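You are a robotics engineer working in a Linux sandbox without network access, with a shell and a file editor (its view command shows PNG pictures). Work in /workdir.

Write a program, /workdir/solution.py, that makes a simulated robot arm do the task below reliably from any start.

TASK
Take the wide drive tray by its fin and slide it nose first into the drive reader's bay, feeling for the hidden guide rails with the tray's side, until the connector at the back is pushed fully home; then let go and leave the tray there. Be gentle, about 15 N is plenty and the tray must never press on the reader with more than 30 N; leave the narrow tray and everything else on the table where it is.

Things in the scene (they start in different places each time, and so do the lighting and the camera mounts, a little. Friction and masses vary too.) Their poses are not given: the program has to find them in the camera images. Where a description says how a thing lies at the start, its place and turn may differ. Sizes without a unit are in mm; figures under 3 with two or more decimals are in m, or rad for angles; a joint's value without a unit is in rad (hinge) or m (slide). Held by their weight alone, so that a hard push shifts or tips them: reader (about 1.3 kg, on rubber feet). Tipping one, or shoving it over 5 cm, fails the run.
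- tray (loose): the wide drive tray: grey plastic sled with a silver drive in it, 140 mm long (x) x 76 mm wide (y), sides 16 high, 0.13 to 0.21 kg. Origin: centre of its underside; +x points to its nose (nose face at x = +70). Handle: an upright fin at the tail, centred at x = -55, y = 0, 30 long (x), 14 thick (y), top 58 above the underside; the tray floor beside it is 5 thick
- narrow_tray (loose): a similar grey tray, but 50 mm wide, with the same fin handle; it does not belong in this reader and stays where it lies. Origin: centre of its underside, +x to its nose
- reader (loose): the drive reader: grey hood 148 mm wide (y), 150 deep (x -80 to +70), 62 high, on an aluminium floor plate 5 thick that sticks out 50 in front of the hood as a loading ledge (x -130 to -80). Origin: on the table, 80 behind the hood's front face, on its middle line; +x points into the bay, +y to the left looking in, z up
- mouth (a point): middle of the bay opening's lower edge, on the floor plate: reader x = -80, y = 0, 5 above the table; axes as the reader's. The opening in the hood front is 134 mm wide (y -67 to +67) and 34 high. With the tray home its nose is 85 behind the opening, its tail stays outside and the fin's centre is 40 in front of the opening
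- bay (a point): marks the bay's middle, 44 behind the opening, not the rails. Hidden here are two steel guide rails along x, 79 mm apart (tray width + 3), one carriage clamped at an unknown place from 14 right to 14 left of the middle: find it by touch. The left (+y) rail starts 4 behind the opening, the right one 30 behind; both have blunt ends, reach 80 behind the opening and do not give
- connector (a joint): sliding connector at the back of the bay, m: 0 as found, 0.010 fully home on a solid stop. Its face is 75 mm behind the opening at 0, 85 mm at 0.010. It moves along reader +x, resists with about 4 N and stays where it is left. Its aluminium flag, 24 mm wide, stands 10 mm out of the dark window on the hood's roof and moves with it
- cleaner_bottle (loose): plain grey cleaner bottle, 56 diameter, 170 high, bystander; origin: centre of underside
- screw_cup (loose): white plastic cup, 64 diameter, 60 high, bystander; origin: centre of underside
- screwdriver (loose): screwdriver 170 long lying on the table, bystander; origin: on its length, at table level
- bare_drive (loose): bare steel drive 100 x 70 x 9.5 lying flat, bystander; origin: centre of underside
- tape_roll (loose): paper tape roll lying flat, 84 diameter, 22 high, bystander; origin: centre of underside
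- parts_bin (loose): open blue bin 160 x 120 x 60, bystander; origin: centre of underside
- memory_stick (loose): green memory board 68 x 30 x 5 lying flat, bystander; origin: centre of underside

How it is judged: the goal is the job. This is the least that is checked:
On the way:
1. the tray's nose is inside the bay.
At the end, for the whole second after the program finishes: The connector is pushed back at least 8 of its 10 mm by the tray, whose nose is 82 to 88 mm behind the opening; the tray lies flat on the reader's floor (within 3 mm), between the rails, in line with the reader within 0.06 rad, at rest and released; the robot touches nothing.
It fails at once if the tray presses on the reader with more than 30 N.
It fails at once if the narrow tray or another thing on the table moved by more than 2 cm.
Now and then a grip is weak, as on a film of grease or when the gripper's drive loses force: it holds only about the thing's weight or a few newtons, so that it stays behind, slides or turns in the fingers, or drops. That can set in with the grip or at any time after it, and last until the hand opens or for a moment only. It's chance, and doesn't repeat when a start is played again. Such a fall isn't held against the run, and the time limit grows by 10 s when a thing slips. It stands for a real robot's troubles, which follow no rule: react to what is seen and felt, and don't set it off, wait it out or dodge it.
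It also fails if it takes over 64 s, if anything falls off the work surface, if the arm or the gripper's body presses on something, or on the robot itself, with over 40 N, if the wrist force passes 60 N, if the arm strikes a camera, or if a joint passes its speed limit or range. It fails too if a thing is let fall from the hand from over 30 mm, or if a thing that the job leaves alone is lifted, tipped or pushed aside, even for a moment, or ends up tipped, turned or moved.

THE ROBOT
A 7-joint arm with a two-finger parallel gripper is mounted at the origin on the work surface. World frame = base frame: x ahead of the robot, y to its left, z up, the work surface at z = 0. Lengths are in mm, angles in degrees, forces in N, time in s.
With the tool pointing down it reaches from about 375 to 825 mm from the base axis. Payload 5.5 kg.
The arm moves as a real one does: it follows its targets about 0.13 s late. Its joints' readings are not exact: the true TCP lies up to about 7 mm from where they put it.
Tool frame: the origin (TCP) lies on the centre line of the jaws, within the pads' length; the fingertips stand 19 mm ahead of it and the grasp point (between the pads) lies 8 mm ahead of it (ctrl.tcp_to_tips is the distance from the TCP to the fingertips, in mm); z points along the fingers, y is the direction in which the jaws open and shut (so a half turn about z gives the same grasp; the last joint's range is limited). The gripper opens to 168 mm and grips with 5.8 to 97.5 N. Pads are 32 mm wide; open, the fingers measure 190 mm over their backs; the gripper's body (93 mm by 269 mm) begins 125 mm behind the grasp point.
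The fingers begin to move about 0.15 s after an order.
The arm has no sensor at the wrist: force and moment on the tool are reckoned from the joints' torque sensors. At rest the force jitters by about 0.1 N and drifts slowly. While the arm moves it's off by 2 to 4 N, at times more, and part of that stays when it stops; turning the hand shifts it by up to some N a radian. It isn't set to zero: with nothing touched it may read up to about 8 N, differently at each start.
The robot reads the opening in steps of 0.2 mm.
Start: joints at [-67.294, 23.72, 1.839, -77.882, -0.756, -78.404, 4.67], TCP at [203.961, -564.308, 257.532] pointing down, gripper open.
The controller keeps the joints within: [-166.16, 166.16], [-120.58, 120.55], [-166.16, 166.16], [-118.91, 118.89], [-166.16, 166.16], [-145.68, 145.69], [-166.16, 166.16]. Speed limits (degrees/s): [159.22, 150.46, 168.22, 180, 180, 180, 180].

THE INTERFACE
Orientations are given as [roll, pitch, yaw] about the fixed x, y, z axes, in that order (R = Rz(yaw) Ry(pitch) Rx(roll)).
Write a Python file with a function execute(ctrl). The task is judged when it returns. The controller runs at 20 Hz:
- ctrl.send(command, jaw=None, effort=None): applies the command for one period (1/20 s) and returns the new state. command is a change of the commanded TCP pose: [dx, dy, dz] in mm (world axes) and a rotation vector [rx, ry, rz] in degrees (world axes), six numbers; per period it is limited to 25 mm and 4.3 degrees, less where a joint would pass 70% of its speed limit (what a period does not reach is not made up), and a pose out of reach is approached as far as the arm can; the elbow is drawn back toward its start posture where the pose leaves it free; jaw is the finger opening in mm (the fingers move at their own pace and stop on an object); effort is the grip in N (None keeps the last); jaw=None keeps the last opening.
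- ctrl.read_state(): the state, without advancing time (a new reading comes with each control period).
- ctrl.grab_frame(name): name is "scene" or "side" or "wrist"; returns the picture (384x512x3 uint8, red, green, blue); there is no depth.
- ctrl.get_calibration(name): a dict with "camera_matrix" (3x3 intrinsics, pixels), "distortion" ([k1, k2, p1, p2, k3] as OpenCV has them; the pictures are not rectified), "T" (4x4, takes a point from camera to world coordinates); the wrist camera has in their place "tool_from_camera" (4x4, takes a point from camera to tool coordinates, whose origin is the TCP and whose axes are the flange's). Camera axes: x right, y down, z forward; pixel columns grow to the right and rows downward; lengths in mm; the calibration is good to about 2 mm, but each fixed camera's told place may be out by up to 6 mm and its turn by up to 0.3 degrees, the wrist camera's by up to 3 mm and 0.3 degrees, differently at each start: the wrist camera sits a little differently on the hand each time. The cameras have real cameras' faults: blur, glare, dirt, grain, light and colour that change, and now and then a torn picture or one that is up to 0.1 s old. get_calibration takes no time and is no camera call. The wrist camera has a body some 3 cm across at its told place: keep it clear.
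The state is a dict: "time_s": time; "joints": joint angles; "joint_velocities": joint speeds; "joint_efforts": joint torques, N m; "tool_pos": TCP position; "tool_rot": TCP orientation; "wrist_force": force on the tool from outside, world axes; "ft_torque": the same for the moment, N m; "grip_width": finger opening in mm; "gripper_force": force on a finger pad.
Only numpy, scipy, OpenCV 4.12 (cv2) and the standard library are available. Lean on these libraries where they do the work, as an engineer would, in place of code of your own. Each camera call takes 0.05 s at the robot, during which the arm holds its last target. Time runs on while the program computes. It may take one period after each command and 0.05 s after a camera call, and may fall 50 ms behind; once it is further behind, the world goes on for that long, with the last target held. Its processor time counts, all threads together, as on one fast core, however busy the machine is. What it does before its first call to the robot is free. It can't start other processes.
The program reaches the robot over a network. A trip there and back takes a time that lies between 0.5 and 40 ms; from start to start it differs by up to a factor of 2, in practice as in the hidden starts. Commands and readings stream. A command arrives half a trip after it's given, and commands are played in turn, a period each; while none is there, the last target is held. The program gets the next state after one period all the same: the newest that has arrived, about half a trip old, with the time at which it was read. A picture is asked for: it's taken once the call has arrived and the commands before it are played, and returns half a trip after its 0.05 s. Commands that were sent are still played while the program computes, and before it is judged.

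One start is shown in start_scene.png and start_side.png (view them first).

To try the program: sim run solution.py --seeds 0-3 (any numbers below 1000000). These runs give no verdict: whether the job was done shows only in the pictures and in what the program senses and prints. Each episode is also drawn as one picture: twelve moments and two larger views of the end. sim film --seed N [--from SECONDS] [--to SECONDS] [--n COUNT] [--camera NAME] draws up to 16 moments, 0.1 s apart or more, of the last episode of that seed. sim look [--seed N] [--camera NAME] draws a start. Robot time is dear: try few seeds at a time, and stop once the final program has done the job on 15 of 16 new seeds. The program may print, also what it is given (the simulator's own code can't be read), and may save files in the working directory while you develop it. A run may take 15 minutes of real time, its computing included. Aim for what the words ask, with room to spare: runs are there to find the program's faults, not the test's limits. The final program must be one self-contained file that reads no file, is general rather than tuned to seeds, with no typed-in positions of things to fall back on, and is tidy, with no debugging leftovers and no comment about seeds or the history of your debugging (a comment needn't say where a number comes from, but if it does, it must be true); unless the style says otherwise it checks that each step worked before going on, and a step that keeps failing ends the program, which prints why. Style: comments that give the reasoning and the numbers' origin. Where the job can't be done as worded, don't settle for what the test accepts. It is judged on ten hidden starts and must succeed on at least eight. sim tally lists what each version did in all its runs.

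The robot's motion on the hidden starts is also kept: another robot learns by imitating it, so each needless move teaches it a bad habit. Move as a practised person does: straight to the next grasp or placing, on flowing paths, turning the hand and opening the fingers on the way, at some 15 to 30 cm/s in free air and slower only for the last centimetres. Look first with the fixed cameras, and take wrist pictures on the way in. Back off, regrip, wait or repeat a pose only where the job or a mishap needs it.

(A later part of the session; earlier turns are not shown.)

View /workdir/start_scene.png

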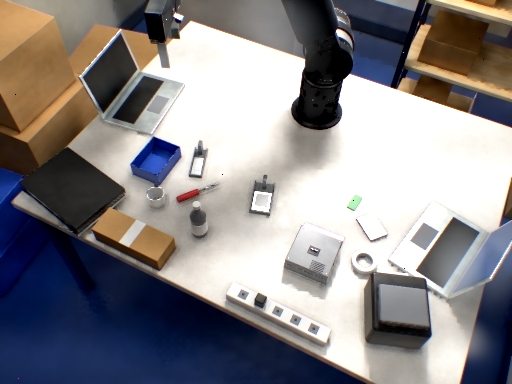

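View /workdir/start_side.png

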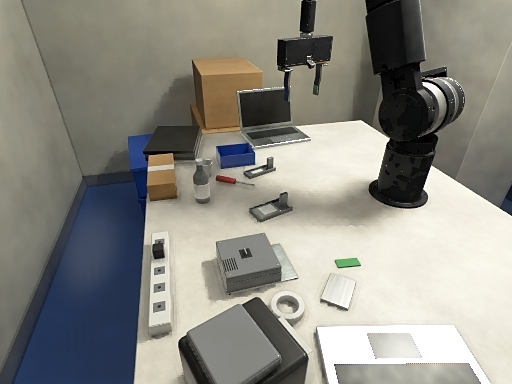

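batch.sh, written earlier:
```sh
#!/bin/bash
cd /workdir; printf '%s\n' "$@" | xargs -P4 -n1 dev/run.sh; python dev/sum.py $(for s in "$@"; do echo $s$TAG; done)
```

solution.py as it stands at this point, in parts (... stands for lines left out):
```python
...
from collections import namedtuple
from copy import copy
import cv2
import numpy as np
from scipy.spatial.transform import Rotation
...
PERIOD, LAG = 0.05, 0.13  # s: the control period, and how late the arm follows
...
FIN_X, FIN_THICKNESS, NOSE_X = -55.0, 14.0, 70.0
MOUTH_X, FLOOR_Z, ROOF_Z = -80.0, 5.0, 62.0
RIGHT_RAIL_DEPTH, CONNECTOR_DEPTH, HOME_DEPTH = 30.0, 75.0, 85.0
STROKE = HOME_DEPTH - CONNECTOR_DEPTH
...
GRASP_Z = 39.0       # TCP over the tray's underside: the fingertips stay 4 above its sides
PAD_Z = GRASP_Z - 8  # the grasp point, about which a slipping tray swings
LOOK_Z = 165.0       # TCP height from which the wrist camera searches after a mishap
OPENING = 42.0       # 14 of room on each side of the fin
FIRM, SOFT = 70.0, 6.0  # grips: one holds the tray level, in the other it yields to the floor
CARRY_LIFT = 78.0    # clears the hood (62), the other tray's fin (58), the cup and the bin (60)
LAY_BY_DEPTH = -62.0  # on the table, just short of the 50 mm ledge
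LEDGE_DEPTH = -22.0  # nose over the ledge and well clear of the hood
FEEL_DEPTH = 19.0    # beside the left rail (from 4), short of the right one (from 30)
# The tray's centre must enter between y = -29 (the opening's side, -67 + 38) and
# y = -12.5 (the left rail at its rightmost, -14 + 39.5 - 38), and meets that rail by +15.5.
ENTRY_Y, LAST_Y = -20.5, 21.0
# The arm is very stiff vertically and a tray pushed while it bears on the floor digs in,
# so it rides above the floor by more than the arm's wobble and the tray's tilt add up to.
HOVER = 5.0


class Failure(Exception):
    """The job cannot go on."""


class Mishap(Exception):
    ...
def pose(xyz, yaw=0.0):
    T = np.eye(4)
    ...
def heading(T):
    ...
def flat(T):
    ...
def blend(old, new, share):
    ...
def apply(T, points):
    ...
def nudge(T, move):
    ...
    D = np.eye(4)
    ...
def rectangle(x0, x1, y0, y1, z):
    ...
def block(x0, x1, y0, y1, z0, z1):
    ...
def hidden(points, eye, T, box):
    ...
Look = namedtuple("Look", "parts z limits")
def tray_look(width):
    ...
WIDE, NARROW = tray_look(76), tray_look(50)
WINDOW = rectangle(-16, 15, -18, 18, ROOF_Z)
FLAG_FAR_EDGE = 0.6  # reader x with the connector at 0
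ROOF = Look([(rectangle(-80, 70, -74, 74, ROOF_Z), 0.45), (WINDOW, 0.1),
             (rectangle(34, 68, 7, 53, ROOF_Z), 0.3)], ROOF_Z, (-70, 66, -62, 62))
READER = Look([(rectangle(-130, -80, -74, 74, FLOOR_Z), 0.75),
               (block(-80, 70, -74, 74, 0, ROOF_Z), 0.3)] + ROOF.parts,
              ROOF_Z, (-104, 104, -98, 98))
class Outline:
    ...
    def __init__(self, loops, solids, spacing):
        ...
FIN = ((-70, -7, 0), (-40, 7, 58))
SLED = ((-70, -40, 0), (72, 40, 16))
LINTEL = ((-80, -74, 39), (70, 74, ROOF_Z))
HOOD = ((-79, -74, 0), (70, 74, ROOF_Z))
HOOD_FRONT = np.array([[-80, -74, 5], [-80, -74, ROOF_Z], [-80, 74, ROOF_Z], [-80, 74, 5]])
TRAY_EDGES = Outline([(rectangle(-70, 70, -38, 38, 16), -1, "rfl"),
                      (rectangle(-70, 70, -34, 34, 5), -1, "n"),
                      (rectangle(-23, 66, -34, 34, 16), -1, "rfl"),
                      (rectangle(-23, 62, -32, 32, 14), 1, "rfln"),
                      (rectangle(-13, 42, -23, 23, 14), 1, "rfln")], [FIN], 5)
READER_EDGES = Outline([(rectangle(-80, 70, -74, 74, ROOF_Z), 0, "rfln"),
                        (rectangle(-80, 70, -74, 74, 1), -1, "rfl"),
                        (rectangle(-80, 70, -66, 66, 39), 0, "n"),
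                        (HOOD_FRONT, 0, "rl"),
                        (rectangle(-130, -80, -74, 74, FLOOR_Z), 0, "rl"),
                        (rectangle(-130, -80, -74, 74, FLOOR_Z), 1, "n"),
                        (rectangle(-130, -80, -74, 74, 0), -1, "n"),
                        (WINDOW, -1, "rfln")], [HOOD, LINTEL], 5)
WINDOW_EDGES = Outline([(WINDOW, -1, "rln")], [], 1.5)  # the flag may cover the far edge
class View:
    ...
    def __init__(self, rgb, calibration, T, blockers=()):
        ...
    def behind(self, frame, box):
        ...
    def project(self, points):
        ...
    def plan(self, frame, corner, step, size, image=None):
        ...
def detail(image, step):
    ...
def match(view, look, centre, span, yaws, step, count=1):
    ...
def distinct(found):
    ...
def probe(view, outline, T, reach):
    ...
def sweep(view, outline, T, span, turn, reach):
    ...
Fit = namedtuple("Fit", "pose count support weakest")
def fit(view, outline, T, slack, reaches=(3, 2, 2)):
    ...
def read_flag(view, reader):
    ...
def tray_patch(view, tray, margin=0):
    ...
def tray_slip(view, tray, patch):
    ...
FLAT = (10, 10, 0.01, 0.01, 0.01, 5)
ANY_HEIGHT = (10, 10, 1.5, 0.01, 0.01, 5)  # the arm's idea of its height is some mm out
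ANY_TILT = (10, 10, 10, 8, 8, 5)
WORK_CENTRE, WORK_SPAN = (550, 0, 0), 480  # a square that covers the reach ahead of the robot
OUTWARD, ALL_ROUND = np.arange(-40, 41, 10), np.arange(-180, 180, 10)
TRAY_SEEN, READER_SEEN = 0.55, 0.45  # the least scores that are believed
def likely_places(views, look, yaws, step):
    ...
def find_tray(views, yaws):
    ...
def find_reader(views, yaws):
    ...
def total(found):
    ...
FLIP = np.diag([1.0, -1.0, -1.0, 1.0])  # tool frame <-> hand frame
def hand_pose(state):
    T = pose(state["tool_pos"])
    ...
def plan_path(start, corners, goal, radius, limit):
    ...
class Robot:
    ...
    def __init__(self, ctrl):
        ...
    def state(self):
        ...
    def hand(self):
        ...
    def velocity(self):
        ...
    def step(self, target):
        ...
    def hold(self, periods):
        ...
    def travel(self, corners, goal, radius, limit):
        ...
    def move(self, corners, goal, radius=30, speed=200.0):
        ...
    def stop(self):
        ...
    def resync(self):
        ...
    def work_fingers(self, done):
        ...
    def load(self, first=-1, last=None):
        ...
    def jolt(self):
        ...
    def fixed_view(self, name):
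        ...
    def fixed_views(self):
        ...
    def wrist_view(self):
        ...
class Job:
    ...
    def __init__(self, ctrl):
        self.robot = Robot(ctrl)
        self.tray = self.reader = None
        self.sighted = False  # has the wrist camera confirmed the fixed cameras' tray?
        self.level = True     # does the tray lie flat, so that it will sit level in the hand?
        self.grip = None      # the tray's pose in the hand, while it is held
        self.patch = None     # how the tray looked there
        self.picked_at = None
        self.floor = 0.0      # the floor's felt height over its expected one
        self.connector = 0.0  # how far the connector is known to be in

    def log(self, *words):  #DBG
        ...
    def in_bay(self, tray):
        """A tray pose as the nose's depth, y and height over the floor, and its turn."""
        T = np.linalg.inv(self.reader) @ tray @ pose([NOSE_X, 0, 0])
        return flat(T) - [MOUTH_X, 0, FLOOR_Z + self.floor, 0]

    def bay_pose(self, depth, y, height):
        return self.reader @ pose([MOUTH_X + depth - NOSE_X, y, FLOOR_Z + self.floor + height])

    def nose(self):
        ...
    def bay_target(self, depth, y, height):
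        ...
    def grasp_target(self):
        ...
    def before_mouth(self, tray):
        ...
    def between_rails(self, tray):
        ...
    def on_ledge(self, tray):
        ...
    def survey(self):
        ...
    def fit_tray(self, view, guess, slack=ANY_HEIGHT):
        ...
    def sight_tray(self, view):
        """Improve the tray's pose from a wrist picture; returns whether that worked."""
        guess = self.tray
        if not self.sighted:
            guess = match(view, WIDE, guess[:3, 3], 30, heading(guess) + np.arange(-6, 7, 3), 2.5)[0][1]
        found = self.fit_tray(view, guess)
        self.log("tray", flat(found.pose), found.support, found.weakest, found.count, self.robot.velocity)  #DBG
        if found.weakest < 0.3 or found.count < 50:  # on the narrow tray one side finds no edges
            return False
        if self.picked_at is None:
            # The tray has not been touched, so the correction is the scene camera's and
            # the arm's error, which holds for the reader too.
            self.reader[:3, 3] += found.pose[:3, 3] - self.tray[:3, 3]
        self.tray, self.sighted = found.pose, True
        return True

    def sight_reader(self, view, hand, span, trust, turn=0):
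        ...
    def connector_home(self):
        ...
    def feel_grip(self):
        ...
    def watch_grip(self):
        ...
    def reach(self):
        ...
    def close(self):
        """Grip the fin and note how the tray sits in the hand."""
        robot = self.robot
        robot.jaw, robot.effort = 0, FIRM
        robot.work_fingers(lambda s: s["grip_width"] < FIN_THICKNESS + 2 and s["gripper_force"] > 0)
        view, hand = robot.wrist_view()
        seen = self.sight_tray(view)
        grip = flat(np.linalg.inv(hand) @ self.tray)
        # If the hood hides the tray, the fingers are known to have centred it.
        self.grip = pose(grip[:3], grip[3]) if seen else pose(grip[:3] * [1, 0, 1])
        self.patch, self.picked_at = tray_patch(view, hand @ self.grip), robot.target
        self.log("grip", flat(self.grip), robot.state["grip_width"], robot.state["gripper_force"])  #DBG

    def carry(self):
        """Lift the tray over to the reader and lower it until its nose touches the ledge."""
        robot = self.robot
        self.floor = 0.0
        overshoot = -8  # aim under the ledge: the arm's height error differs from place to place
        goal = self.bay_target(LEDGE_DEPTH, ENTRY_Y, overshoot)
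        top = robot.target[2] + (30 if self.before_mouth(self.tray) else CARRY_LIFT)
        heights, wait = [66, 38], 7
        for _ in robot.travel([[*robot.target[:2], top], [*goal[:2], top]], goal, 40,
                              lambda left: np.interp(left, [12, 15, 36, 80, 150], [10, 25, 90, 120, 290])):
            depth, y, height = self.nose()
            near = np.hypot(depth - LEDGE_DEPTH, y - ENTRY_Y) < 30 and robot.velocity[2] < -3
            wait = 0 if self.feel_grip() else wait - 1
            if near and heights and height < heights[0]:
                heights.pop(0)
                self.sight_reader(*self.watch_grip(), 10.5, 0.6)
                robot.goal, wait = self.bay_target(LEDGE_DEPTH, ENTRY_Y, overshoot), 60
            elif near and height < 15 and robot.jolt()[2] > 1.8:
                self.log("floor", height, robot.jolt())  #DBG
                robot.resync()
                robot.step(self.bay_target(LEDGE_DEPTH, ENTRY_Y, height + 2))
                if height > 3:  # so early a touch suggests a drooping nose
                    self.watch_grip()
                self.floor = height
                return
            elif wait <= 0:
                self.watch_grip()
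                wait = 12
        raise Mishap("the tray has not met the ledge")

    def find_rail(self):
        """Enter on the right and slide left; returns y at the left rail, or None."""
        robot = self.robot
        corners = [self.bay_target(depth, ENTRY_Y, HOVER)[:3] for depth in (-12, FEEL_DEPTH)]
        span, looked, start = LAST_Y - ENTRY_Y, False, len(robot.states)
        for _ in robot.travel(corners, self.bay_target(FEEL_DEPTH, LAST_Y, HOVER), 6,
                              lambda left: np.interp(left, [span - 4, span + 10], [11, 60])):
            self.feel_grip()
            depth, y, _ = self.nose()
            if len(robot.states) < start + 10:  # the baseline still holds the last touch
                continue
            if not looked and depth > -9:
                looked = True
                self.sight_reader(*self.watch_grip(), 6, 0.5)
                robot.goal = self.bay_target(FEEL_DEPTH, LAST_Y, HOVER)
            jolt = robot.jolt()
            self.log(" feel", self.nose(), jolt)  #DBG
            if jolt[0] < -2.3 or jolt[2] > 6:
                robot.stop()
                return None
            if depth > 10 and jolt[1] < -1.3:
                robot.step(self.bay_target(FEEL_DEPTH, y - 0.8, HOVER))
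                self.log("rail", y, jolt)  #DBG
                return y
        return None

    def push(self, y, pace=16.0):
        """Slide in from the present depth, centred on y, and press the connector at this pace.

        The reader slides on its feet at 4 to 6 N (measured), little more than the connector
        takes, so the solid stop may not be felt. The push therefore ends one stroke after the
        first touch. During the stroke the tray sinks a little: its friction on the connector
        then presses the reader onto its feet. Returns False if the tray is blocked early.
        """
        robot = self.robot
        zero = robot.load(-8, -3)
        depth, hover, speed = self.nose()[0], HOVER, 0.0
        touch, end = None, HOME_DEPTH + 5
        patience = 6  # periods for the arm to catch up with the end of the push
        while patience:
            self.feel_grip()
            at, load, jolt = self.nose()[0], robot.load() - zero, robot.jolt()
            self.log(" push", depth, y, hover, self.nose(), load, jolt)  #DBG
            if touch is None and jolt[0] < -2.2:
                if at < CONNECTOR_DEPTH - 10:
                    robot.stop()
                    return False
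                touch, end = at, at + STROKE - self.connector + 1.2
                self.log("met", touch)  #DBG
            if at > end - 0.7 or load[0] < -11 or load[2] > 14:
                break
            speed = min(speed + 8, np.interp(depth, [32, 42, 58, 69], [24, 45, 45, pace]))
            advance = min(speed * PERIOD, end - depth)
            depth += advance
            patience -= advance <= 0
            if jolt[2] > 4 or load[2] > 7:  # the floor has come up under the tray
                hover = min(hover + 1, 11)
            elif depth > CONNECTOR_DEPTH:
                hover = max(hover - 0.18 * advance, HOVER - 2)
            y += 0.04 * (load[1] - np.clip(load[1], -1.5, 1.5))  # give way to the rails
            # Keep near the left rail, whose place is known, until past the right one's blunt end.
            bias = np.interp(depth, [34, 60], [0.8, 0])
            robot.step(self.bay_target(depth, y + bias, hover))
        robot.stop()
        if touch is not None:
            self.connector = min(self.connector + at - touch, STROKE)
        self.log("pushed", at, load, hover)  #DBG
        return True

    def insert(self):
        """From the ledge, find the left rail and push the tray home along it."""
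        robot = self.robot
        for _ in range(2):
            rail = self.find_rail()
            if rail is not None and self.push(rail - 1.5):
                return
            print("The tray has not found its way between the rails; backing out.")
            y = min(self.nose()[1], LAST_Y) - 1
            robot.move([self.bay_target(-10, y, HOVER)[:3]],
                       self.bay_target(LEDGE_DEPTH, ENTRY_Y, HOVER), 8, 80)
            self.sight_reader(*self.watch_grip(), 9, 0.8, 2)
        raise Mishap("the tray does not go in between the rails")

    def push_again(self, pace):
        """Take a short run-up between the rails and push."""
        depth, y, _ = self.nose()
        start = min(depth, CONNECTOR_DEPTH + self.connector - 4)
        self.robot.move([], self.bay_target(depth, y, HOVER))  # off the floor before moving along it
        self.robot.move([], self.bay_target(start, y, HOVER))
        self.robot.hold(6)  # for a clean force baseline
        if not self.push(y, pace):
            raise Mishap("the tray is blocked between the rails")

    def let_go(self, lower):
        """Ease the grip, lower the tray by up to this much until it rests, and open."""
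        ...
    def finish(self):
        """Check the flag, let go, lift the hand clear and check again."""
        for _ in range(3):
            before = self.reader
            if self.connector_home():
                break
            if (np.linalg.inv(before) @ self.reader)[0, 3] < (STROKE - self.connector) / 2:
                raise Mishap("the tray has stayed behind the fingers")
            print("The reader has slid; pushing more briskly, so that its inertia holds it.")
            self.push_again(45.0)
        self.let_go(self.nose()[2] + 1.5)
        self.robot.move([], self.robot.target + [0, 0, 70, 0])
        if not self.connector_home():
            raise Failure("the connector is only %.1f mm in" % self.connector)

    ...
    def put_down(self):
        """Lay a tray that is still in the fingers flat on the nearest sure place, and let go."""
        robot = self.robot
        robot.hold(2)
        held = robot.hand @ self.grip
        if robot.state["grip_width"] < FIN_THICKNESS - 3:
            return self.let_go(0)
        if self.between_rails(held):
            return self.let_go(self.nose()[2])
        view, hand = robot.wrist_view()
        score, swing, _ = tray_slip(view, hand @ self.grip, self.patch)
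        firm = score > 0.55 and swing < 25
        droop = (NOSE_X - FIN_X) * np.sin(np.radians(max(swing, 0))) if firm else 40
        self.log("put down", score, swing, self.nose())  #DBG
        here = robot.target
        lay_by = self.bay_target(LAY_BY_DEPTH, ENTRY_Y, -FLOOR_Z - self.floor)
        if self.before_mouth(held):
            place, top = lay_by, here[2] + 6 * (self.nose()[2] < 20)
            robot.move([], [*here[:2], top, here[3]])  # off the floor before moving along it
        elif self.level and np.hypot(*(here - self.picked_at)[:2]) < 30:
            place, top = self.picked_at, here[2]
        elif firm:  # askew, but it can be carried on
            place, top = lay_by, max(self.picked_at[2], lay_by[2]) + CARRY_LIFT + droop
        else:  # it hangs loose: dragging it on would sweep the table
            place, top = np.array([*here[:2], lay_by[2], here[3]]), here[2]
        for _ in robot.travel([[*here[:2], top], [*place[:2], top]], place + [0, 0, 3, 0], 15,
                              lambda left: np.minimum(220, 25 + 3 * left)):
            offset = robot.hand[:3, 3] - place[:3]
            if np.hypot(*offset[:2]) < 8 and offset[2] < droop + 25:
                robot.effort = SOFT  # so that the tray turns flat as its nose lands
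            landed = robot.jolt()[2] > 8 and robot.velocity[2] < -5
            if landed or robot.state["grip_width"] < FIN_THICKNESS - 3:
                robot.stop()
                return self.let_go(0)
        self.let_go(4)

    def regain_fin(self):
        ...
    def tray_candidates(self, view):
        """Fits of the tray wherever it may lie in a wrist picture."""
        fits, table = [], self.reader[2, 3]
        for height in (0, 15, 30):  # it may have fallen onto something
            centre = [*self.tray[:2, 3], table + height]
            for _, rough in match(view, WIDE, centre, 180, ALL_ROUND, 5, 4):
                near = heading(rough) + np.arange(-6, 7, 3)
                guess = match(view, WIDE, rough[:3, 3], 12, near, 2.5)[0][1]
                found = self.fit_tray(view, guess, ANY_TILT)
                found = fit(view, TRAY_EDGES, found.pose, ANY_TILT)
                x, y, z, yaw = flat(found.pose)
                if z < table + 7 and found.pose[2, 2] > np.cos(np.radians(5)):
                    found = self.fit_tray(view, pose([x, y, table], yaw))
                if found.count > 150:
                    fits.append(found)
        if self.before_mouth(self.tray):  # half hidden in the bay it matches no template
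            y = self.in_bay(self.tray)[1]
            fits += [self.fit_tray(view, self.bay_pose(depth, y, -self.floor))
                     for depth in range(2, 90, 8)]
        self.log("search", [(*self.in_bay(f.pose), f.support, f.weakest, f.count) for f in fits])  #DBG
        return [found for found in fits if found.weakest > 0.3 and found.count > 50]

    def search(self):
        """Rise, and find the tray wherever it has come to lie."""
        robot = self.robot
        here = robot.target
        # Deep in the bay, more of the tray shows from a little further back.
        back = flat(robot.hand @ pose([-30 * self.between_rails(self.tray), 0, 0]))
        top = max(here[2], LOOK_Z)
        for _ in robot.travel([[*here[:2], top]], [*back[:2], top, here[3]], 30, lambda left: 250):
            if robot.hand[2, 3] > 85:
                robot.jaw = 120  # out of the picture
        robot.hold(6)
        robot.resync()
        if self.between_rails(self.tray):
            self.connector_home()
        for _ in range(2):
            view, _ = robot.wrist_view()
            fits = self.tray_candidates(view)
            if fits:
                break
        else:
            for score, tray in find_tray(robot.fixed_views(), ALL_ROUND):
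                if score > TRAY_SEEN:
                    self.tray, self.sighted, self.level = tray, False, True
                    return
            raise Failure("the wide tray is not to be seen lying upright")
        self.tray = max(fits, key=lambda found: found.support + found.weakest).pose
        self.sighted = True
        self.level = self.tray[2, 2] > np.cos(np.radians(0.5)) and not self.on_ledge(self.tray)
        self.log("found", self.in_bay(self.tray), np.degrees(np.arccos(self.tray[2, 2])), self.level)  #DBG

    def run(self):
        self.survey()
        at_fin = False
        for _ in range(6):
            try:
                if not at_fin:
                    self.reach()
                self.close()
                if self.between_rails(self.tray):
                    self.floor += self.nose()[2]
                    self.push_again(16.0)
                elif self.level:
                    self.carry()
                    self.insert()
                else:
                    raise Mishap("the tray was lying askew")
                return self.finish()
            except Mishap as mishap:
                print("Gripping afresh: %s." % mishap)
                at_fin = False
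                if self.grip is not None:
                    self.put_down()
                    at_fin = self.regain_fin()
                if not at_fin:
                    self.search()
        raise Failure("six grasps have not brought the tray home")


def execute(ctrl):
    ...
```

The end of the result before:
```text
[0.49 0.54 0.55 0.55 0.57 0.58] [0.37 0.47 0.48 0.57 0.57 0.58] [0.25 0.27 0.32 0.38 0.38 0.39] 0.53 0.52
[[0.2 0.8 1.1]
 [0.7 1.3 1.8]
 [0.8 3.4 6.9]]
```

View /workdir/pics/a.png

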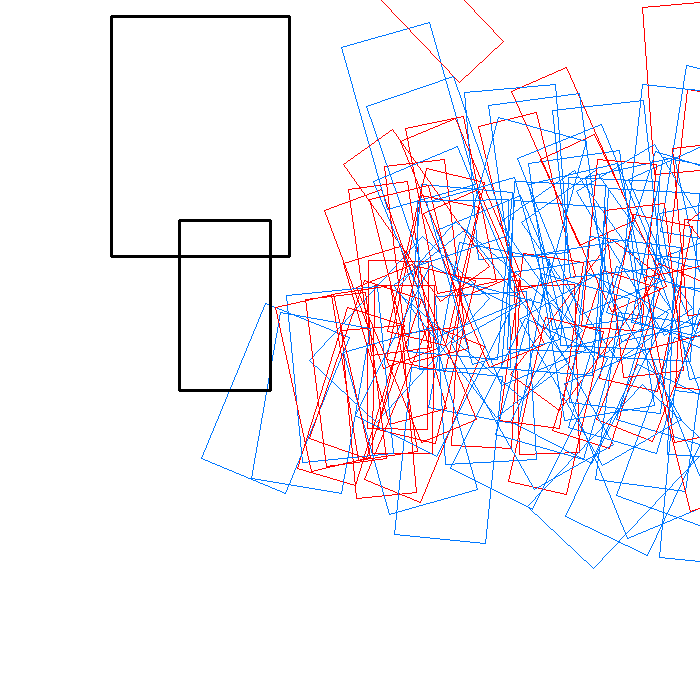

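```bash
cd /workdir && grep -E 'feel|rail|push' data/log103.txt | awk '/ rail/{c++} {print}' | grep -n '' | sed -n '1,200p' | awk '/ rail /{f=1;n=0} f&&n++<24' | cut -c1-150 | head -52
python - <<'E'
import re,numpy as np
np.set_printoptions(precision=1,suppress=True,linewidth=200)
for seed in list(range(0,16))+list(range(100,112)):
    L=open(f'/workdir/data/log{seed}.txt').read()
    m=re.search(r' rail (\S+)',L)
    if not m: continue
    r=float(m[1]); P=np.array([x.split() for x in re.findall(r'push \S+ \S+ \S+ \[(.*?)\]',L[m.end():].split('The tray has')[0])],float)
    print(seed,round(r,1),np.interp([19.5,21,23,25,27,29,31,33,35,38,42,50],np.maximum.accumulate(P[:,0]),P[:,1]-r))
E
```

```text
67:    12.01 rail 11.76 [-0.14 -1.38  0.21]
68:    12.01  push 18.91 10.26 5.0 [18.91 11.98  5.52] [ 0.29 -3.27  0.36] [ 0.29 -3.23  0.31]
69:    12.06  push 19.31 10.19 5.0 [18.88 12.04  5.5 ] [ 0.55 -3.61  0.56] [ 0.54 -3.52  0.42]
70:    12.11  push 20.11 10.1 5.0 [18.93 11.78  5.52] [ 0.21 -1.34  0.15] [ 0.25 -0.9  -0.01]
71:    12.16  push 21.31 10.1 5.0 [18.89 11.86  5.52] [ 0.36 -2.   -0.04] [ 0.34 -0.76 -0.26]
72:    12.21  push 22.51 10.08 5.0 [19.05 11.98  5.54] [-0.59 -3.02 -0.02] [-0.73 -0.92 -0.3 ]
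73:    12.26  push 23.71 10.02 5.0 [19.42 12.16  5.59] [-1.08 -3.13 -0.25] [-1.3  -0.75 -0.55]
74:    12.31  push 24.91 9.96 5.0 [20.5  12.25  5.66] [-1.24 -3.15 -0.21] [-1.58 -0.6  -0.47]
75:    12.36  push 26.11 9.89 5.0 [22.02 12.08  5.71] [-0.96 -1.63  0.06] [-1.09  0.86 -0.11]
76:    12.41  push 27.31 9.88 5.0 [23.76 11.79  5.73] [-0.56  0.29 -0.04] [-0.29  2.66 -0.  ]
77:    12.46  push 28.51 9.88 5.0 [25.34 11.2   5.74] [-0.2   0.54  0.27] [0.43 3.36 0.39]
78:    12.51  push 29.71 9.88 5.0 [26.64 10.48  5.71] [-0.29  0.86  0.17] [0.67 3.59 0.27]
79:    12.56  push 30.91 9.88 5.0 [27.82  9.78  5.67] [-0.34  0.92 -0.23] [ 0.62  2.82 -0.12]
80:    12.61  push 32.11 9.88 5.0 [28.99  9.15  5.66] [-0.55  0.66 -0.24] [ 0.18  1.65 -0.26]
81:    12.66  push 33.32 9.88 5.0 [30.04  8.77  5.64] [-3.76  0.91 -0.  ] [-3.25  0.9  -0.11]
82:    The tray has not found its way between the rails; backing out.
83:    14.35  feel [ -0.2  -22.18   5.33] [-0.1   0.15  0.26]
84:    14.40  feel [  2.33 -21.89   5.1 ] [0.36 0.17 0.42]
85:    14.45  feel [  3.97 -21.82   4.96] [0.09 0.2  0.08]
86:    14.50  feel [  5.28 -21.85   5.03] [-0.04  0.03 -0.05]
87:    14.55  feel [  7.26 -21.75   5.3 ] [ 0.1  -0.16 -0.  ]
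88:    14.60  feel [  9.81 -21.5    5.59] [ 0.23 -0.04  0.14]
89:    14.65  feel [ 12.32 -21.22   5.74] [0.52 0.01 0.07]
90:    14.70  feel [ 14.35 -21.     5.72] [0.52 0.17 0.08]
149:    17.65 rail 11.52 [-0.4  -1.77  0.33]
150:    17.65  push 18.9 10.02 5.0 [18.9  11.71  5.52] [-0.05 -3.3   0.85] [-0.05 -3.36  0.85]
151:    17.70  push 19.3 9.95 5.0 [18.87 11.85  5.5 ] [ 0.57 -3.69  0.82] [ 0.63 -3.77  0.83]
152:    17.75  push 20.1 9.86 5.0 [18.87 11.84  5.49] [ 0.5  -3.41  0.69] [ 0.66 -3.02  0.6 ]
153:    17.80  push 21.3 9.79 5.0 [18.88 11.94  5.5 ] [ 0.87 -4.09  0.54] [ 1.05 -2.85  0.24]
154:    17.85  push 22.5 9.68 5.0 [19.01 12.22  5.51] [-0.73 -3.12  0.22] [-0.71 -0.92 -0.31]
155:    17.90  push 23.7 9.62 5.0 [19.48 12.26  5.59] [-1.03 -2.29  0.05] [-1.18  0.76 -0.63]
156:    17.95  push 24.9 9.59 5.0 [20.63 12.2   5.69] [-0.88 -1.53  0.19] [-1.33  2.09 -0.54]
157:    18.00  push 26.1 9.59 5.0 [22.1  12.13  5.72] [-0.63 -1.11  0.55] [-0.92  2.47 -0.02]
158:    18.05  push 27.3 9.59 5.0 [23.6  12.02  5.68] [-0.34 -0.23  0.6 ] [-0.24  3.    0.22]
159:    18.10  push 28.5 9.59 5.0 [25.02 11.89  5.58] [-0.38  0.77  0.32] [0.06 3.53 0.07]
160:    18.15  push 29.7 9.59 5.0 [26.3  11.69  5.49] [-0.42  1.09 -0.03] [ 0.39  3.11 -0.28]
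161:    18.20  push 30.9 9.59 5.0 [27.53 11.32  5.44] [-0.44  0.94  0.21] [ 0.28  2.23 -0.14]
162:    18.25  push 32.1 9.59 5.0 [28.73 10.95  5.42] [-0.55  0.89 -0.13] [ 0.    1.41 -0.55]
163:    18.30  push 33.31 9.59 5.0 [29.92 10.66  5.43] [-0.56  0.59 -0.28] [-0.12  0.46 -0.64]
164:    18.35  push 34.65 9.59 5.0 [31.13 10.46  5.45] [-0.34  0.61  0.15] [ 0.06 -0.03 -0.13]
165:    18.40  push 36.13 9.59 5.0 [32.35 10.33  5.49] [-0.45  0.63  0.14] [-0.01 -0.29  0.05]
166:    18.45  push 37.76 9.59 5.0 [33.62 10.26  5.52] [-0.44  0.33  0.48] [ 0.06 -0.55  0.54]
167:    18.50  push 39.57 9.59 5.0 [34.98 10.22  5.56] [-0.4   0.31  0.78] [ 0.08 -0.45  0.79]
168:    18.55  push 41.56 9.59 5.0 [36.49 10.18  5.59] [-0.41  0.37  0.82] [ 0.07 -0.31  0.85]
169:    18.60  push 43.77 9.59 5.0 [38.17 10.13  5.62] [-0.54  0.14  0.88] [-0.09 -0.4   0.76]
170:    18.65  push 46.02 9.59 5.0 [40.02 10.07  5.64] [-0.64  0.25  1.04] [-0.23 -0.22  0.66]
171:    18.70  push 48.27 9.59 5.0 [42.07  9.99  5.64] [-0.62  0.31  0.92] [-0.2  -0.1   0.37]
172:    18.75  push 50.52 9.59 5.0 [44.26  9.91  5.62] [-0.5   0.25  1.19] [-0.05 -0.04  0.45]
0 10.2 [ 0.1  0.4  0.3  0.  -0.4 -1.1 -1.7 -2.2 -2.6 -3.  -2.5 -1.8]
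1 -3.8 [ 0.3  0.2  0.1 -0.2 -0.5 -1.  -1.2 -1.3 -1.3 -1.2 -1.3 -1.8]
2 4.6 [ 0.3  0.2  0.  -0.3 -0.9 -1.4 -1.7 -1.7 -1.7 -1.7 -1.6 -1.9]
4 4.4 [ 0.2  0.2  0.  -0.2 -0.4 -1.  -1.6 -2.1 -2.5 -3.  -3.1 -2. ]
5 -10.4 [ 0.3  0.4  0.3  0.  -0.5 -1.1 -1.4 -1.4 -1.4 -1.4 -1.4 -1.3]
6 13.8 [ 0.2  0.1 -0.  -0.2 -0.7 -1.5 -2.3 -2.8 -3.  -2.4 -1.7 -1.8]
7 2.3 [-0.   0.1  0.2 -0.  -0.3 -0.8 -1.3 -1.8 -2.2 -2.8 -3.6 -2.6]
8 11.6 [ 0.1  0.2  0.3  0.  -0.4 -1.1 -1.8 -2.3 -2.8 -3.3 -2.8 -2.2]
9 8.4 [ 0.1  0.2  0.3  0.3  0.1 -0.5 -1.2 -1.7 -2.2 -2.9 -3.  -1.9]
10 1.9 [ 0.3  0.4  0.3  0.  -0.5 -1.4 -2.1 -2.6 -2.8 -2.7 -2.1 -2. ]
11 -8.7 [-0.   0.3  0.2  0.  -0.2 -0.4 -0.6 -0.8 -1.1 -1.5 -2.1 -3.7]
12 -2.8 [ 0.5  0.4  0.3  0.1 -0.2 -0.7 -1.2 -1.4 -1.5 -1.6 -1.8 -2.2]
13 -10.1 [-0.   0.3  0.5  0.3 -0.  -0.7 -1.4 -1.9 -2.3 -2.9 -2.9 -2.2]
14 5.6 [ 0.6  0.5  0.4  0.3  0.1 -0.3 -0.8 -1.3 -1.7 -2.  -2.2 -2.5]
15 3.3 [ 0.2  0.4  0.2 -0.  -0.4 -0.9 -1.5 -2.  -2.4 -2.9 -2.7 -1.9]
100 14.7 [ 0.1  0.2  0.  -0.1 -0.2 -0.5 -0.9 -1.4 -1.7 -2.1 -2.7 -3. ]
101 -4.5 [ 0.1  0.4  0.5  0.2 -0.  -0.3 -0.8 -1.1 -1.4 -1.9 -2.6 -3.5]
102 6.0 [ 0.4  0.3  0.2  0.  -0.2 -0.7 -1.1 -1.3 -1.4 -1.5 -1.7 -2.1]
103 11.8 [ 0.4  0.4  0.2 -0.4 -1.5 -2.6 -3.  -3.  -3.  -3.  -3.  -3. ]
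105 -1.5 [-0.   0.3  0.3  0.1 -0.2 -0.4 -0.8 -1.3 -1.6 -2.2 -3.  -3.2]
106 -11.5 [-0.1 -0.4 -0.5 -0.7 -0.8 -0.9 -1.  -1.  -0.9 -0.7 -0.4 -2. ]
107 0.7 [ 0.3  0.2 -0.1 -0.5 -1.4 -2.4 -3.2 -3.  -2.3 -1.7 -1.6 -2. ]
108 -5.4 [ 0.2  0.3  0.2 -0.1 -0.4 -1.  -1.5 -2.  -2.4 -3.  -3.5 -2.3]
109 5.1 [ 0.1  0.4  0.5  0.2 -0.1 -0.7 -1.4 -1.8 -2.2 -2.8 -2.8 -2. ]
110 -6.5 [-0.2 -0.1 -0.   0.1  0.1 -0.  -0.2 -0.4 -0.7 -1.2 -1.9 -3.5]
111 8.3 [-0.8 -1.9 -1.6 -1.1 -0.7 -0.5 -0.7 -1.  -1.1 -1.2 -1.3 -1.6]
```

```bash
cd /workdir && python - <<'E'
s=open('solution.py').read()
def rep(a,b,n=1):
    global s
    assert s.count(a)==n,(a,s.count(a))
    s=s.replace(a,b)
def between(a,b,new):
    global s
    s=s[:s.index(a)]+new+s[s.index(b):]
rep('''# The arm is very stiff vertically and a tray pushed while it bears on the floor digs in,
# so it rides above the floor by more than the arm's wobble and the tray's tilt add up to.
HOVER = 5.0
''','''# The arm is very stiff vertically and a tray pushed while it bears on the floor digs in, so it
# rides above the floor, whose height is known to about 2 (measured). At this height its tail
# also passes over flat things on the table (up to 9.5), and the lintel is 11.5 above its sides.
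HOVER = 6.5
''')
rep('''        self.floor = 0.0      # the floor's felt height over its expected one
''','')
rep("[MOUTH_X, 0, FLOOR_Z + self.floor, 0]","[MOUTH_X, 0, FLOOR_Z, 0]")
rep("FLOOR_Z + self.floor + height]","FLOOR_Z + height]")
rep("-FLOOR_Z - self.floor)","-FLOOR_Z)")
rep("self.bay_pose(depth, y, -self.floor)","self.bay_pose(depth, y, 0)")
rep('''                    self.floor += self.nose()[2]
''','')
rep('''        self.patch, self.picked_at = tray_patch''','''        if self.between_rails(self.tray):
            self.grip[2, 3] -= self.nose()[2]  # it is known to lie on the bay's floor
        self.patch, self.picked_at = tray_patch''')
between("    def carry(self):","    def push(self",'''    def carry(self):
        """Lift the tray over to the reader and lower it until its nose is just over the ledge."""
        robot = self.robot
        goal = self.bay_target(LEDGE_DEPTH, ENTRY_Y, HOVER)
        top = robot.target[2] + (30 if self.before_mouth(self.tray) else CARRY_LIFT)
        heights = [66, 38]  # at which the wrist camera has the reader's front in view
        wait = 7            # periods until the next look at the grip
        for _ in robot.travel([[*robot.target[:2], top], [*goal[:2], top]], goal, 40,
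                              lambda left: np.interp(left, [0, 22, 65, 135], [35, 90, 120, 290])):
            depth, y, height = self.nose()
            near = np.hypot(depth - LEDGE_DEPTH, y - ENTRY_Y) < 30 and robot.velocity[2] < -3
            wait = 0 if self.feel_grip() else wait - 1
            if near: self.log(" down", self.nose(), robot.jolt())  #DBG
            if near and height < 30 and robot.jolt()[2] > 8:
                robot.stop()
                raise Mishap("the tray has met something on the way down")
            if near and heights and height < heights[0]:
                heights.pop(0)
                self.sight_reader(*self.watch_grip(), 10.5, 0.6)
                robot.goal, wait = self.bay_target(LEDGE_DEPTH, ENTRY_Y, HOVER), 12
            elif wait <= 0:
                self.watch_grip()
                wait = 12

    def find_rail(self, feel_depth, first_y):
        """Go to this depth and y, then slide left; returns y at the left rail, or None."""
        robot = self.robot
        span, start = LAST_Y - first_y, len(robot.states)
        look = self.nose()[0] < 0  # a last look on the way in
        for _ in robot.travel([self.bay_target(feel_depth, first_y, HOVER)[:3]],
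                              self.bay_target(feel_depth, LAST_Y, HOVER), 6,
                              lambda left: np.interp(left, [span - 4, span + 10], [11, 60])):
            self.feel_grip()
            depth, y, _ = self.nose()
            self.log(" feel", self.nose(), robot.jolt())  #DBG
            if len(robot.states) < start + 8:  # the jolt's baseline still holds the last move
                continue
            if look and depth > -12:
                look = False
                self.sight_reader(*self.watch_grip(), 6, 0.5)
                robot.goal = self.bay_target(feel_depth, LAST_Y, HOVER)
            jolt = robot.jolt()
            if jolt[0] < -2.3 or jolt[2] > 6:
                robot.stop()
                return None
            if abs(depth - feel_depth) < 6 and jolt[1] < -1.3:
                robot.step(self.bay_target(feel_depth, y - 0.4, HOVER))
                self.log("rail", y, jolt)  #DBG
                return y
        return None

''')
rep('''            y += 0.04 * (load[1] - np.clip(load[1], -1.5, 1.5))  # give way to the rails
            # Keep near the left rail, whose place is known, until past the right one's blunt end.
            bias = np.interp(depth, [34, 60], [0.8, 0])
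''','''            # Stay at the left rail, whose place is known, until past the right one's blunt end.
            bias, firmness = (np.interp(depth, [38, 62], ends) for ends in ([1.4, 0], [3, 1.5]))
            y += 0.04 * (load[1] - np.clip(load[1], -firmness, firmness))  # give way to the rails
''')
between("    def insert(self):","    def push_again",'''    def insert(self):
        """From the ledge, enter on the right, find the left rail and push the tray home."""
        robot = self.robot
        start = FEEL_DEPTH, ENTRY_Y
        for _ in range(3):
            rail = self.find_rail(*start)
            if rail is not None and self.push(rail - 1.5):
                return
            depth, y, _ = self.nose()
            if rail is not None and depth < RIGHT_RAIL_DEPTH + 12:
                print("The tray has met the right rail's end; feeling for the left rail again.")
                start = depth - 10, y - 2
            else:
                print("The tray has not found its way between the rails; backing out.")
                robot.move([self.bay_target(-10, min(y, LAST_Y) - 1, HOVER)[:3]],
                           self.bay_target(LEDGE_DEPTH, ENTRY_Y, HOVER), 8, 80)
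                self.sight_reader(*self.watch_grip(), 9, 0.8, 2)
                start = FEEL_DEPTH, ENTRY_Y
        raise Mishap("the tray does not go in between the rails")

''')
rep("self.let_go(self.nose()[2] + 1.5)","self.let_go(self.nose()[2] + 3.5)")
open('solution.py','w').write(s)
E
cat > dev/yd.py <<'E'
import re,sys,numpy as np
np.set_printoptions(precision=1,suppress=True,linewidth=200)
for seed in sys.argv[1:]:
    L=open(f'/workdir/data/log{seed}.txt').read()
    m=re.search(r' rail (-?[\d.]+) \[',L)
    if not m: continue
    r=float(m[1]); P=np.array([(a+' '+b).split() for a,b in re.findall(r'push \S+ \S+ \S+ \[(.*?)\] \[(.*?)\]',L[m.end():].split('The tray has')[0])],float)
    D=np.array([(a+' '+b).split() for a,b in re.findall(r'down \[(.*?)\] \[(.*?)\]',L)],float); D=D[D[:,2]<30]
    F=np.array([(a+' '+b).split() for a,b in re.findall(r'feel \[(.*?)\] \[(.*?)\]',L[:m.start()])],float)
    print(seed,round(r,1),np.interp([21,25,27,29,31,33,35,38,42,50,60,70],np.maximum.accumulate(P[:,0]),P[:,1]-r),'Fy',P[:,4].min(),P[:,4].max(),'down jz',D[:,5].max(),'feel jx',F[:7,3].min(),F[7:,3].min(),'jy',F[7:-2,4].min(),'h',F[:,2].min(),F[7:,2].max(),re.findall(r'let go.*',L)[-1])
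E
dev/batch.sh 100 103 104 107; python dev/yd.py 100 103 104 107
```

```text
== seed 100: ran (19.27 s, 0.16 s of it while the program computed) {'wrist_N': 12.61, 'joint_speed': 0.29}
     Gripping afresh: the grip has gone weak.
     6.01 again [3.23 0.47 1.51 0.28] 0.89 0.87 203;     13.41 rail 14.22 [ 0.31 -2.44  0.42];     15.51 met 74.21;     16.26 pushed 84.78 [-5.92  0.39  2.04] 4.61;     16.32 flag 9.9;     17.83 flag 9.65;
     FINAL nose [85.38 13.38  5.    0.2 ] 0.85 reader moved [ 0.86  0.65 -0.    0.22]
== seed 103: ran (17.24 s, 0.17 s of it while the program computed) {'wrist_N': 10.27, 'joint_speed': 0.26}
     11.30 rail 11.78 [-0.31 -1.53  0.16];     13.50 met 75.17;     14.20 pushed 85.84 [-4.61 -0.12  0.65] 4.5;     14.28 flag 9.9;     15.79 flag 9.65;
     FINAL nose [84.91 10.82  5.    0.89] 0.7 reader moved [ 0.97  0.56 -0.    0.2 ]
== seed 104: ran (16.04 s, 0.14 s of it while the program computed) {'wrist_N': 12.24, 'joint_speed': 0.33}
     10.06 rail -2.08 [ 0.06 -1.95  0.34];     12.26 met 75.69;     13.01 pushed 86.21 [-5.91 -0.32  1.82] 4.5;     13.07 flag 9.9;     14.59 flag 9.9;
     FINAL nose [85.86 -3.2   5.    0.11] 0.8 reader moved [1.17 0.61 0.   0.49]
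== seed 107: ran (16.19 s, 0.18 s of it while the program computed) {'wrist_N': 10.5, 'joint_speed': 0.42}
     10.28 rail 1.21 [-0.02 -2.1   0.54];     12.43 met 74.72;     13.18 pushed 85.45 [-5.05 -2.46  2.47] 4.5;     13.24 flag 9.65;     14.76 flag 9.65;
     FINAL nose [84.18  3.06  5.    0.25] 0.9 reader moved [ 0.59  1.32 -0.    1.63]
100 14.2 [ 0.8  0.6  0.4  0.2 -0.1 -0.7 -1.1 -1.6 -2.1 -1.5 -2.  -2. ] Fy -4.36 0.49 down jz 1.12 feel jx -0.58 -0.6 jy -0.22 h 5.97 7.18 let go 2.25 [85.81 12.53  2.25]
103 11.8 [ 1.1  0.8  0.1 -0.9 -1.7 -1.8 -1.1 -0.3 -0.5 -1.2 -1.8 -1.8] Fy -3.65 1.08 down jz 0.67 feel jx -1.36 -1.34 jy -0.81 h 5.77 7.26 let go 4.71 [85.09  9.67  1.97]
104 -2.1 [ 0.3  1.   0.9  0.7  0.6  0.4  0.1 -0.3 -0.9 -2.5 -2.9 -2.4] Fy -4.96 4.67 down jz 0.5 feel jx -0.73 -0.56 jy -0.24 h 5.83 7.23 let go 2.08 [86.13 -4.25  1.87]
107 1.2 [ 1.   0.7  0.3 -0.4 -1.2 -1.8 -2.2 -1.9 -1.1 -1.3 -2.1 -2.2] Fy -4.97 -1.0 down jz 0.94 feel jx -0.23 -1.33 jy -0.64 h 5.97 7.28 let go 1.49 [85.57 -0.84  1.72]
```

```bash
cd /workdir && cat dev/raw.py; python dev/raw.py 107 13.1 14.3; python dev/raw.py 100 16.2 17.4
```

```text
import pickle,sys,numpy as np
sys.path.insert(0,'.')
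from solution import hand_pose,flat
np.set_printoptions(precision=2,suppress=True,linewidth=220)
ev=pickle.load(open(f'data/r{sys.argv[1]}.pkl','rb')); a,b=map(float,sys.argv[2:4]); z=None;p=None
for k,n,r in ev:
    if k=='send' and a<=r['time_s']<=b:
        H=hand_pose(r); w=np.r_[r['wrist_force']@H[:3,:3],r['ft_torque']@H[:3,:3]]
        if z is None: z=w; p=r
        print('%.2f'%r['time_s'],r['tool_pos'],r['tool_rot'],w-z,r['grip_width'].__round__(1),r['gripper_force'].__round__(1), r['joints'].round(1) if len(sys.argv)>4 else '')
13.12 [510.28 237.79  50.58] [-180.      0.03    5.95] [0. 0. 0. 0. 0. 0.] 13.8 70.0 
13.18 [510.45 237.76  50.46] [180.     0.03   5.95] [-0.32  0.32 -0.03  0.07  0.04  0.04] 13.8 70.0 
13.29 [510.54 237.64  50.46] [179.98   0.03   5.98] [ 1.66 -0.46 -1.29  0.01 -0.52  0.11] 13.9 6.0 
13.34 [510.56 237.63  50.46] [179.98   0.03   5.98] [ 1.83  0.38 -1.1   0.11 -0.48  0.1 ] 13.9 6.0 
13.39 [510.56 237.63  50.46] [179.98   0.03   5.98] [ 1.91  0.54 -0.92  0.1  -0.47  0.09] 13.9 6.0 
13.44 [510.56 237.63  50.46] [179.98   0.03   5.98] [ 1.83  0.4  -0.91  0.1  -0.47  0.08] 13.9 6.0 
13.49 [510.56 237.63  50.45] [179.98   0.03   5.98] [ 1.9   0.44 -0.59  0.1  -0.47  0.08] 13.9 6.0 
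13.54 [510.54 237.6   50.25] [179.97   0.04   5.98] [ 2.63 -0.34 -0.16 -0.09 -0.71  0.11] 13.9 6.0 
13.59 [510.72 237.69  49.7 ] [179.98   0.02   5.98] [-0.39 -0.05  1.03 -0.08  0.17  0.03] 13.9 6.0 
13.64 [510.98 237.78  48.71] [179.99  -0.01   5.98] [ 0.21 -0.39  1.12 -0.14  0.19  0.1 ] 13.9 6.0 
13.69 [511.01 237.75  47.39] [179.99  -0.03   5.98] [ 1.35 -0.84  0.79 -0.2   0.03  0.23] 13.9 6.0 
13.74 [511.23 237.77  46.13] [179.99  -0.06   5.98] [ 3.47 -2.7  11.82 -0.74 -0.48  0.31] 14.1 6.0 
13.79 [511.55 237.79  45.21] [-180.     -0.1     5.97] [ 4.15 -1.06 11.84 -0.28 -0.52  0.33] 14.1 6.0 
13.84 [511.72 237.81  44.64] [-180.     -0.11    5.96] [ 4.34 -1.22 12.08 -0.34 -0.51  0.37] 13.9 6.0 
13.89 [511.86 237.89  44.28] [-179.99   -0.12    5.96] [ 6.26 -0.65  1.55 -0.19 -1.01  0.52] 16.5 0.0 
13.94 [511.8  237.94  43.98] [-179.98   -0.12    5.97] [ 6.7  -0.68  1.6  -0.15 -1.03  0.57] 24.5 0.0 
13.99 [511.5  237.87  43.75] [-179.99   -0.1     5.97] [ 6.69 -0.67  1.29 -0.14 -1.04  0.57] 34.0 0.0 
14.04 [511.21 237.78  43.59] [-180.     -0.07    5.98] [ 6.57 -0.84  1.34 -0.15 -0.99  0.6 ] 39.3 0.0 
14.09 [511.14 237.76  43.55] [-180.     -0.07    5.98] [ 6.94 -0.67  1.36 -0.15 -1.03  0.62] 41.0 0.0 
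14.14 [511.09 237.74  43.64] [-180.     -0.06    5.98] [ 7.98 -0.16  0.49 -0.09 -1.18  0.58] 41.7 0.0 
14.19 [509.44 236.91  44.7 ] [179.93   0.14   5.98] [ 7.74 -0.21 -0.95 -0.08 -1.12  0.62] 41.8 0.0 
14.24 [507.19 235.81  47.94] [179.83   0.42   5.98] [ 5.81 -0.04 -2.9   0.05 -1.28  0.41] 42.0 0.0 
14.29 [506.52 235.45  54.08] [179.79   0.52   6.02] [ 4.84 -0.78 -3.05  0.17 -1.48  0.36] 42.0 0.0 
16.21 [507.35 249.13  49.66] [179.98   0.04 -10.53] [0. 0. 0. 0. 0. 0.] 13.8 70.0 
16.26 [507.49 249.1   49.51] [179.98   0.06 -10.54] [ 0.13  0.1   0.07 -0.02 -0.01 -0.01] 13.8 70.0 
16.38 [507.61 248.98  49.48] [179.97   0.05 -10.52] [ 2.69 -0.88 -0.91 -0.11 -0.72  0.02] 13.9 6.0 
16.43 [507.62 248.97  49.48] [179.96   0.05 -10.52] [ 1.96  0.23 -0.72  0.02 -0.45  0.02] 13.9 6.0 
16.48 [507.62 248.97  49.48] [179.96   0.05 -10.52] [ 1.94  0.29 -0.67  0.04 -0.43  0.  ] 13.9 6.0 
16.52 [507.62 248.97  49.48] [179.96   0.05 -10.52] [ 2.01  0.26 -0.71  0.03 -0.43  0.02] 13.9 6.0 
16.57 [507.62 248.96  49.48] [179.96   0.05 -10.52] [ 1.96  0.23 -0.59  0.04 -0.43  0.  ] 13.9 6.0 
16.62 [507.61 248.96  49.35] [179.96   0.05 -10.52] [ 0.5   0.35  0.67  0.06 -0.08  0.01] 13.9 6.0 
16.68 [507.78 249.03  48.81] [179.97   0.03 -10.52] [ 2.03 -0.23  0.18 -0.15 -0.36 -0.02] 13.9 6.0 
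16.73 [507.85 249.02  47.91] [179.98   0.02 -10.52] [ 2.72  0.3   0.82 -0.03 -0.18 -0.02] 13.9 6.0 
16.77 [507.89 249.    46.87] [179.98   0.01 -10.52] [ 1.91  0.62  1.75 -0.02 -0.12 -0.02] 13.9 6.0 
16.82 [508.01 248.94  45.89] [179.97  -0.   -10.52] [ 4.12 -1.78 13.74 -0.59 -0.87 -0.06] 14.1 6.0 
16.88 [508.37 248.88  45.15] [179.97  -0.04 -10.5 ] [ 4.3  -2.75 13.13 -0.81 -0.94 -0.06] 14.1 6.0 
16.93 [508.56 248.86  44.67] [179.96  -0.06 -10.49] [ 4.82 -2.91 13.19 -0.91 -1.09 -0.06] 14.1 6.0 
16.98 [508.92 249.04  44.35] [179.99  -0.1  -10.49] [ 7.15  0.03  1.21 -0.11 -1.74 -0.03] 16.5 0.0 
17.02 [509.2  249.19  44.08] [-179.98   -0.14  -10.49] [ 7.94 -0.06  1.5  -0.11 -1.83 -0.03] 24.5 0.0 
17.07 [509.04 249.14  43.77] [-179.98   -0.13  -10.49] [ 7.64 -0.02  1.26 -0.11 -1.8  -0.04] 34.2 0.0 
17.12 [508.66 248.99  43.49] [-179.99   -0.1   -10.49] [ 7.66 -0.01  0.99 -0.12 -1.79 -0.01] 39.3 0.0 
17.18 [508.42 248.91  43.35] [180.    -0.08 -10.49] [ 7.5  -0.11  0.75 -0.14 -1.8  -0.02] 41.0 0.0 
17.23 [508.42 248.95  43.4 ] [180.    -0.08 -10.48] [ 8.35  0.45 -0.16 -0.05 -1.87 -0.02] 41.7 0.0 
17.27 [507.06 248.23  44.32] [179.89   0.06 -10.49] [ 8.97  1.37 -1.67  0.04 -1.95 -0.02] 41.8 0.0 
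17.32 [504.64 247.01  47.3 ] [179.7    0.32 -10.49] [ 8.14  0.54 -3.01 -0.05 -1.84 -0.02] 42.0 0.0 
17.38 [503.57 246.66  53.18] [179.64   0.44 -10.48] [ 7.42  0.07 -3.93 -0.03 -1.82 -0.03] 42.0 0.0
```

```bash
cd /workdir && python - <<'E'
s=open('solution.py').read()
def rep(a,b,n=1):
    global s
    assert s.count(a)==n,(a,s.count(a))
    s=s.replace(a,b)
rep('''            # Stay at the left rail, whose place is known, until past the right one's blunt end.
            bias, firmness = (np.interp(depth, [38, 62], ends) for ends in ([1.4, 0], [3, 1.5]))
            y += 0.04 * (load[1] - np.clip(load[1], -firmness, firmness))  # give way to the rails
''','''            # Stay near the left rail, whose place is known, until past the right one's blunt
            # end, and steer against the drift that the joints' friction causes. Then give way.
            early = np.interp(depth, [38, 60], [1, 0])
            bias = early * (0.9 + np.clip(y + 1.2 - side, 0, 1.2))
            y += 0.04 * (1 - early) * (load[1] - np.clip(load[1], -1.5, 1.5))
''')
rep("at, load, jolt = self.nose()[0], robot.load() - zero, robot.jolt()","(at, side, _), load, jolt = self.nose(), robot.load() - zero, robot.jolt()")
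rep("y - 0.4, HOVER","y - 0.8, HOVER")
rep("self.nose()[2] + 3.5","self.nose()[2] + 2.5")
open('solution.py','w').write(s)
E
dev/batch.sh 101 103 107 203; python dev/yd.py 101 103 107 203
```

```text
== seed 101: ran (16.06 s, 0.19 s of it while the program computed) {'wrist_N': 9.95, 'joint_speed': 0.46}
     10.19 rail -3.92 [ 0.34 -2.74  0.65];     12.34 met 74.75;     13.09 pushed 85.64 [-4.21  0.6   0.55] 4.51;     13.16 flag 9.9;     14.62 flag 9.65;
     FINAL nose [85.95 -5.34  5.    0.32] 0.92 reader moved [ 1.72  0.65 -0.   -0.36]
== seed 103: ran (17.22 s, 0.2 s of it while the program computed) {'wrist_N': 10.23, 'joint_speed': 0.26}
     11.33 rail 11.8 [-0.22 -1.36  0.37];     13.53 met 75.13;     14.23 pushed 85.81 [-4.76  0.05  0.9 ] 4.5;     14.31 flag 9.9;     15.78 flag 9.65;
     FINAL nose [85.25 10.54  5.    0.29] 0.73 reader moved [ 0.96  0.34 -0.    0.08]
== seed 107: ran (18.02 s, 0.17 s of it while the program computed) {'wrist_N': 11.73, 'joint_speed': 0.4}
     Gripping afresh: the grip has gone weak.
     5.22 again [3.05 0.55 0.27 0.23] 0.89 0.81 203;     12.16 rail 1.25 [ 0.09 -2.29  0.36];     14.31 met 74.6;     15.06 pushed 85.38 [-4.64 -3.04  1.56] 4.53;     15.12 flag 9.65;     16.58 flag 9.4;
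     FINAL nose [84.35 -0.76  5.   -0.23] 0.82 reader moved [ 0.54  1.11 -0.    1.6 ]
== seed 203: ran (15.42 s, 0.19 s of it while the program computed) {'wrist_N': 9.79, 'joint_speed': 0.38}
     9.59 rail -3.35 [-0.03 -2.99  0.71];     11.69 met 74.11;     12.44 pushed 84.73 [-5.06 -0.92  1.58] 4.62;     12.51 flag 9.9;     13.97 flag 9.4;
     FINAL nose [85.53 -0.27  5.    0.52] 0.74 reader moved [1.33 2.55 0.   0.42]
101 -3.9 [ 0.4  0.7  0.5  0.4  0.2 -0.1 -0.4 -0.7 -1.1 -2.4 -2.8 -1.8] Fy -4.14 2.46 down jz 0.38 feel jx -0.74 -1.25 jy -0.55 h 5.86 7.17 let go 1.3 [85.53 -5.64  3.02]
103 11.8 [ 0.7  0.2 -0.6 -1.5 -2.2 -1.5 -0.2  0.2 -0.7 -1.4 -1.7 -1.8] Fy -3.63 1.26 down jz 0.88 feel jx -1.4 -1.28 jy -0.81 h 5.77 7.26 let go 1.31 [83.4  10.06  3.32]
107 1.2 [ 0.5  0.1 -0.4 -1.2 -1.9 -1.9 -0.9 -0.1 -0.5 -1.4 -1.9 -2.2] Fy -5.29 -1.14 down jz 0.57 feel jx -0.49 -0.78 jy -1.3 h 5.99 7.37 let go 0.97 [84.13 -0.31  2.96]
203 -3.4 [ 0.3  0.8  0.6  0.4  0.1 -0.3 -0.6 -1.1 -1.7 -2.7 -2.  -1.8] Fy -4.66 0.33 down jz -0.01 feel jx -1.26 -0.56 jy -0.33 h 5.89 7.28 let go 2.1 [85.6  -5.08  3.14]
```

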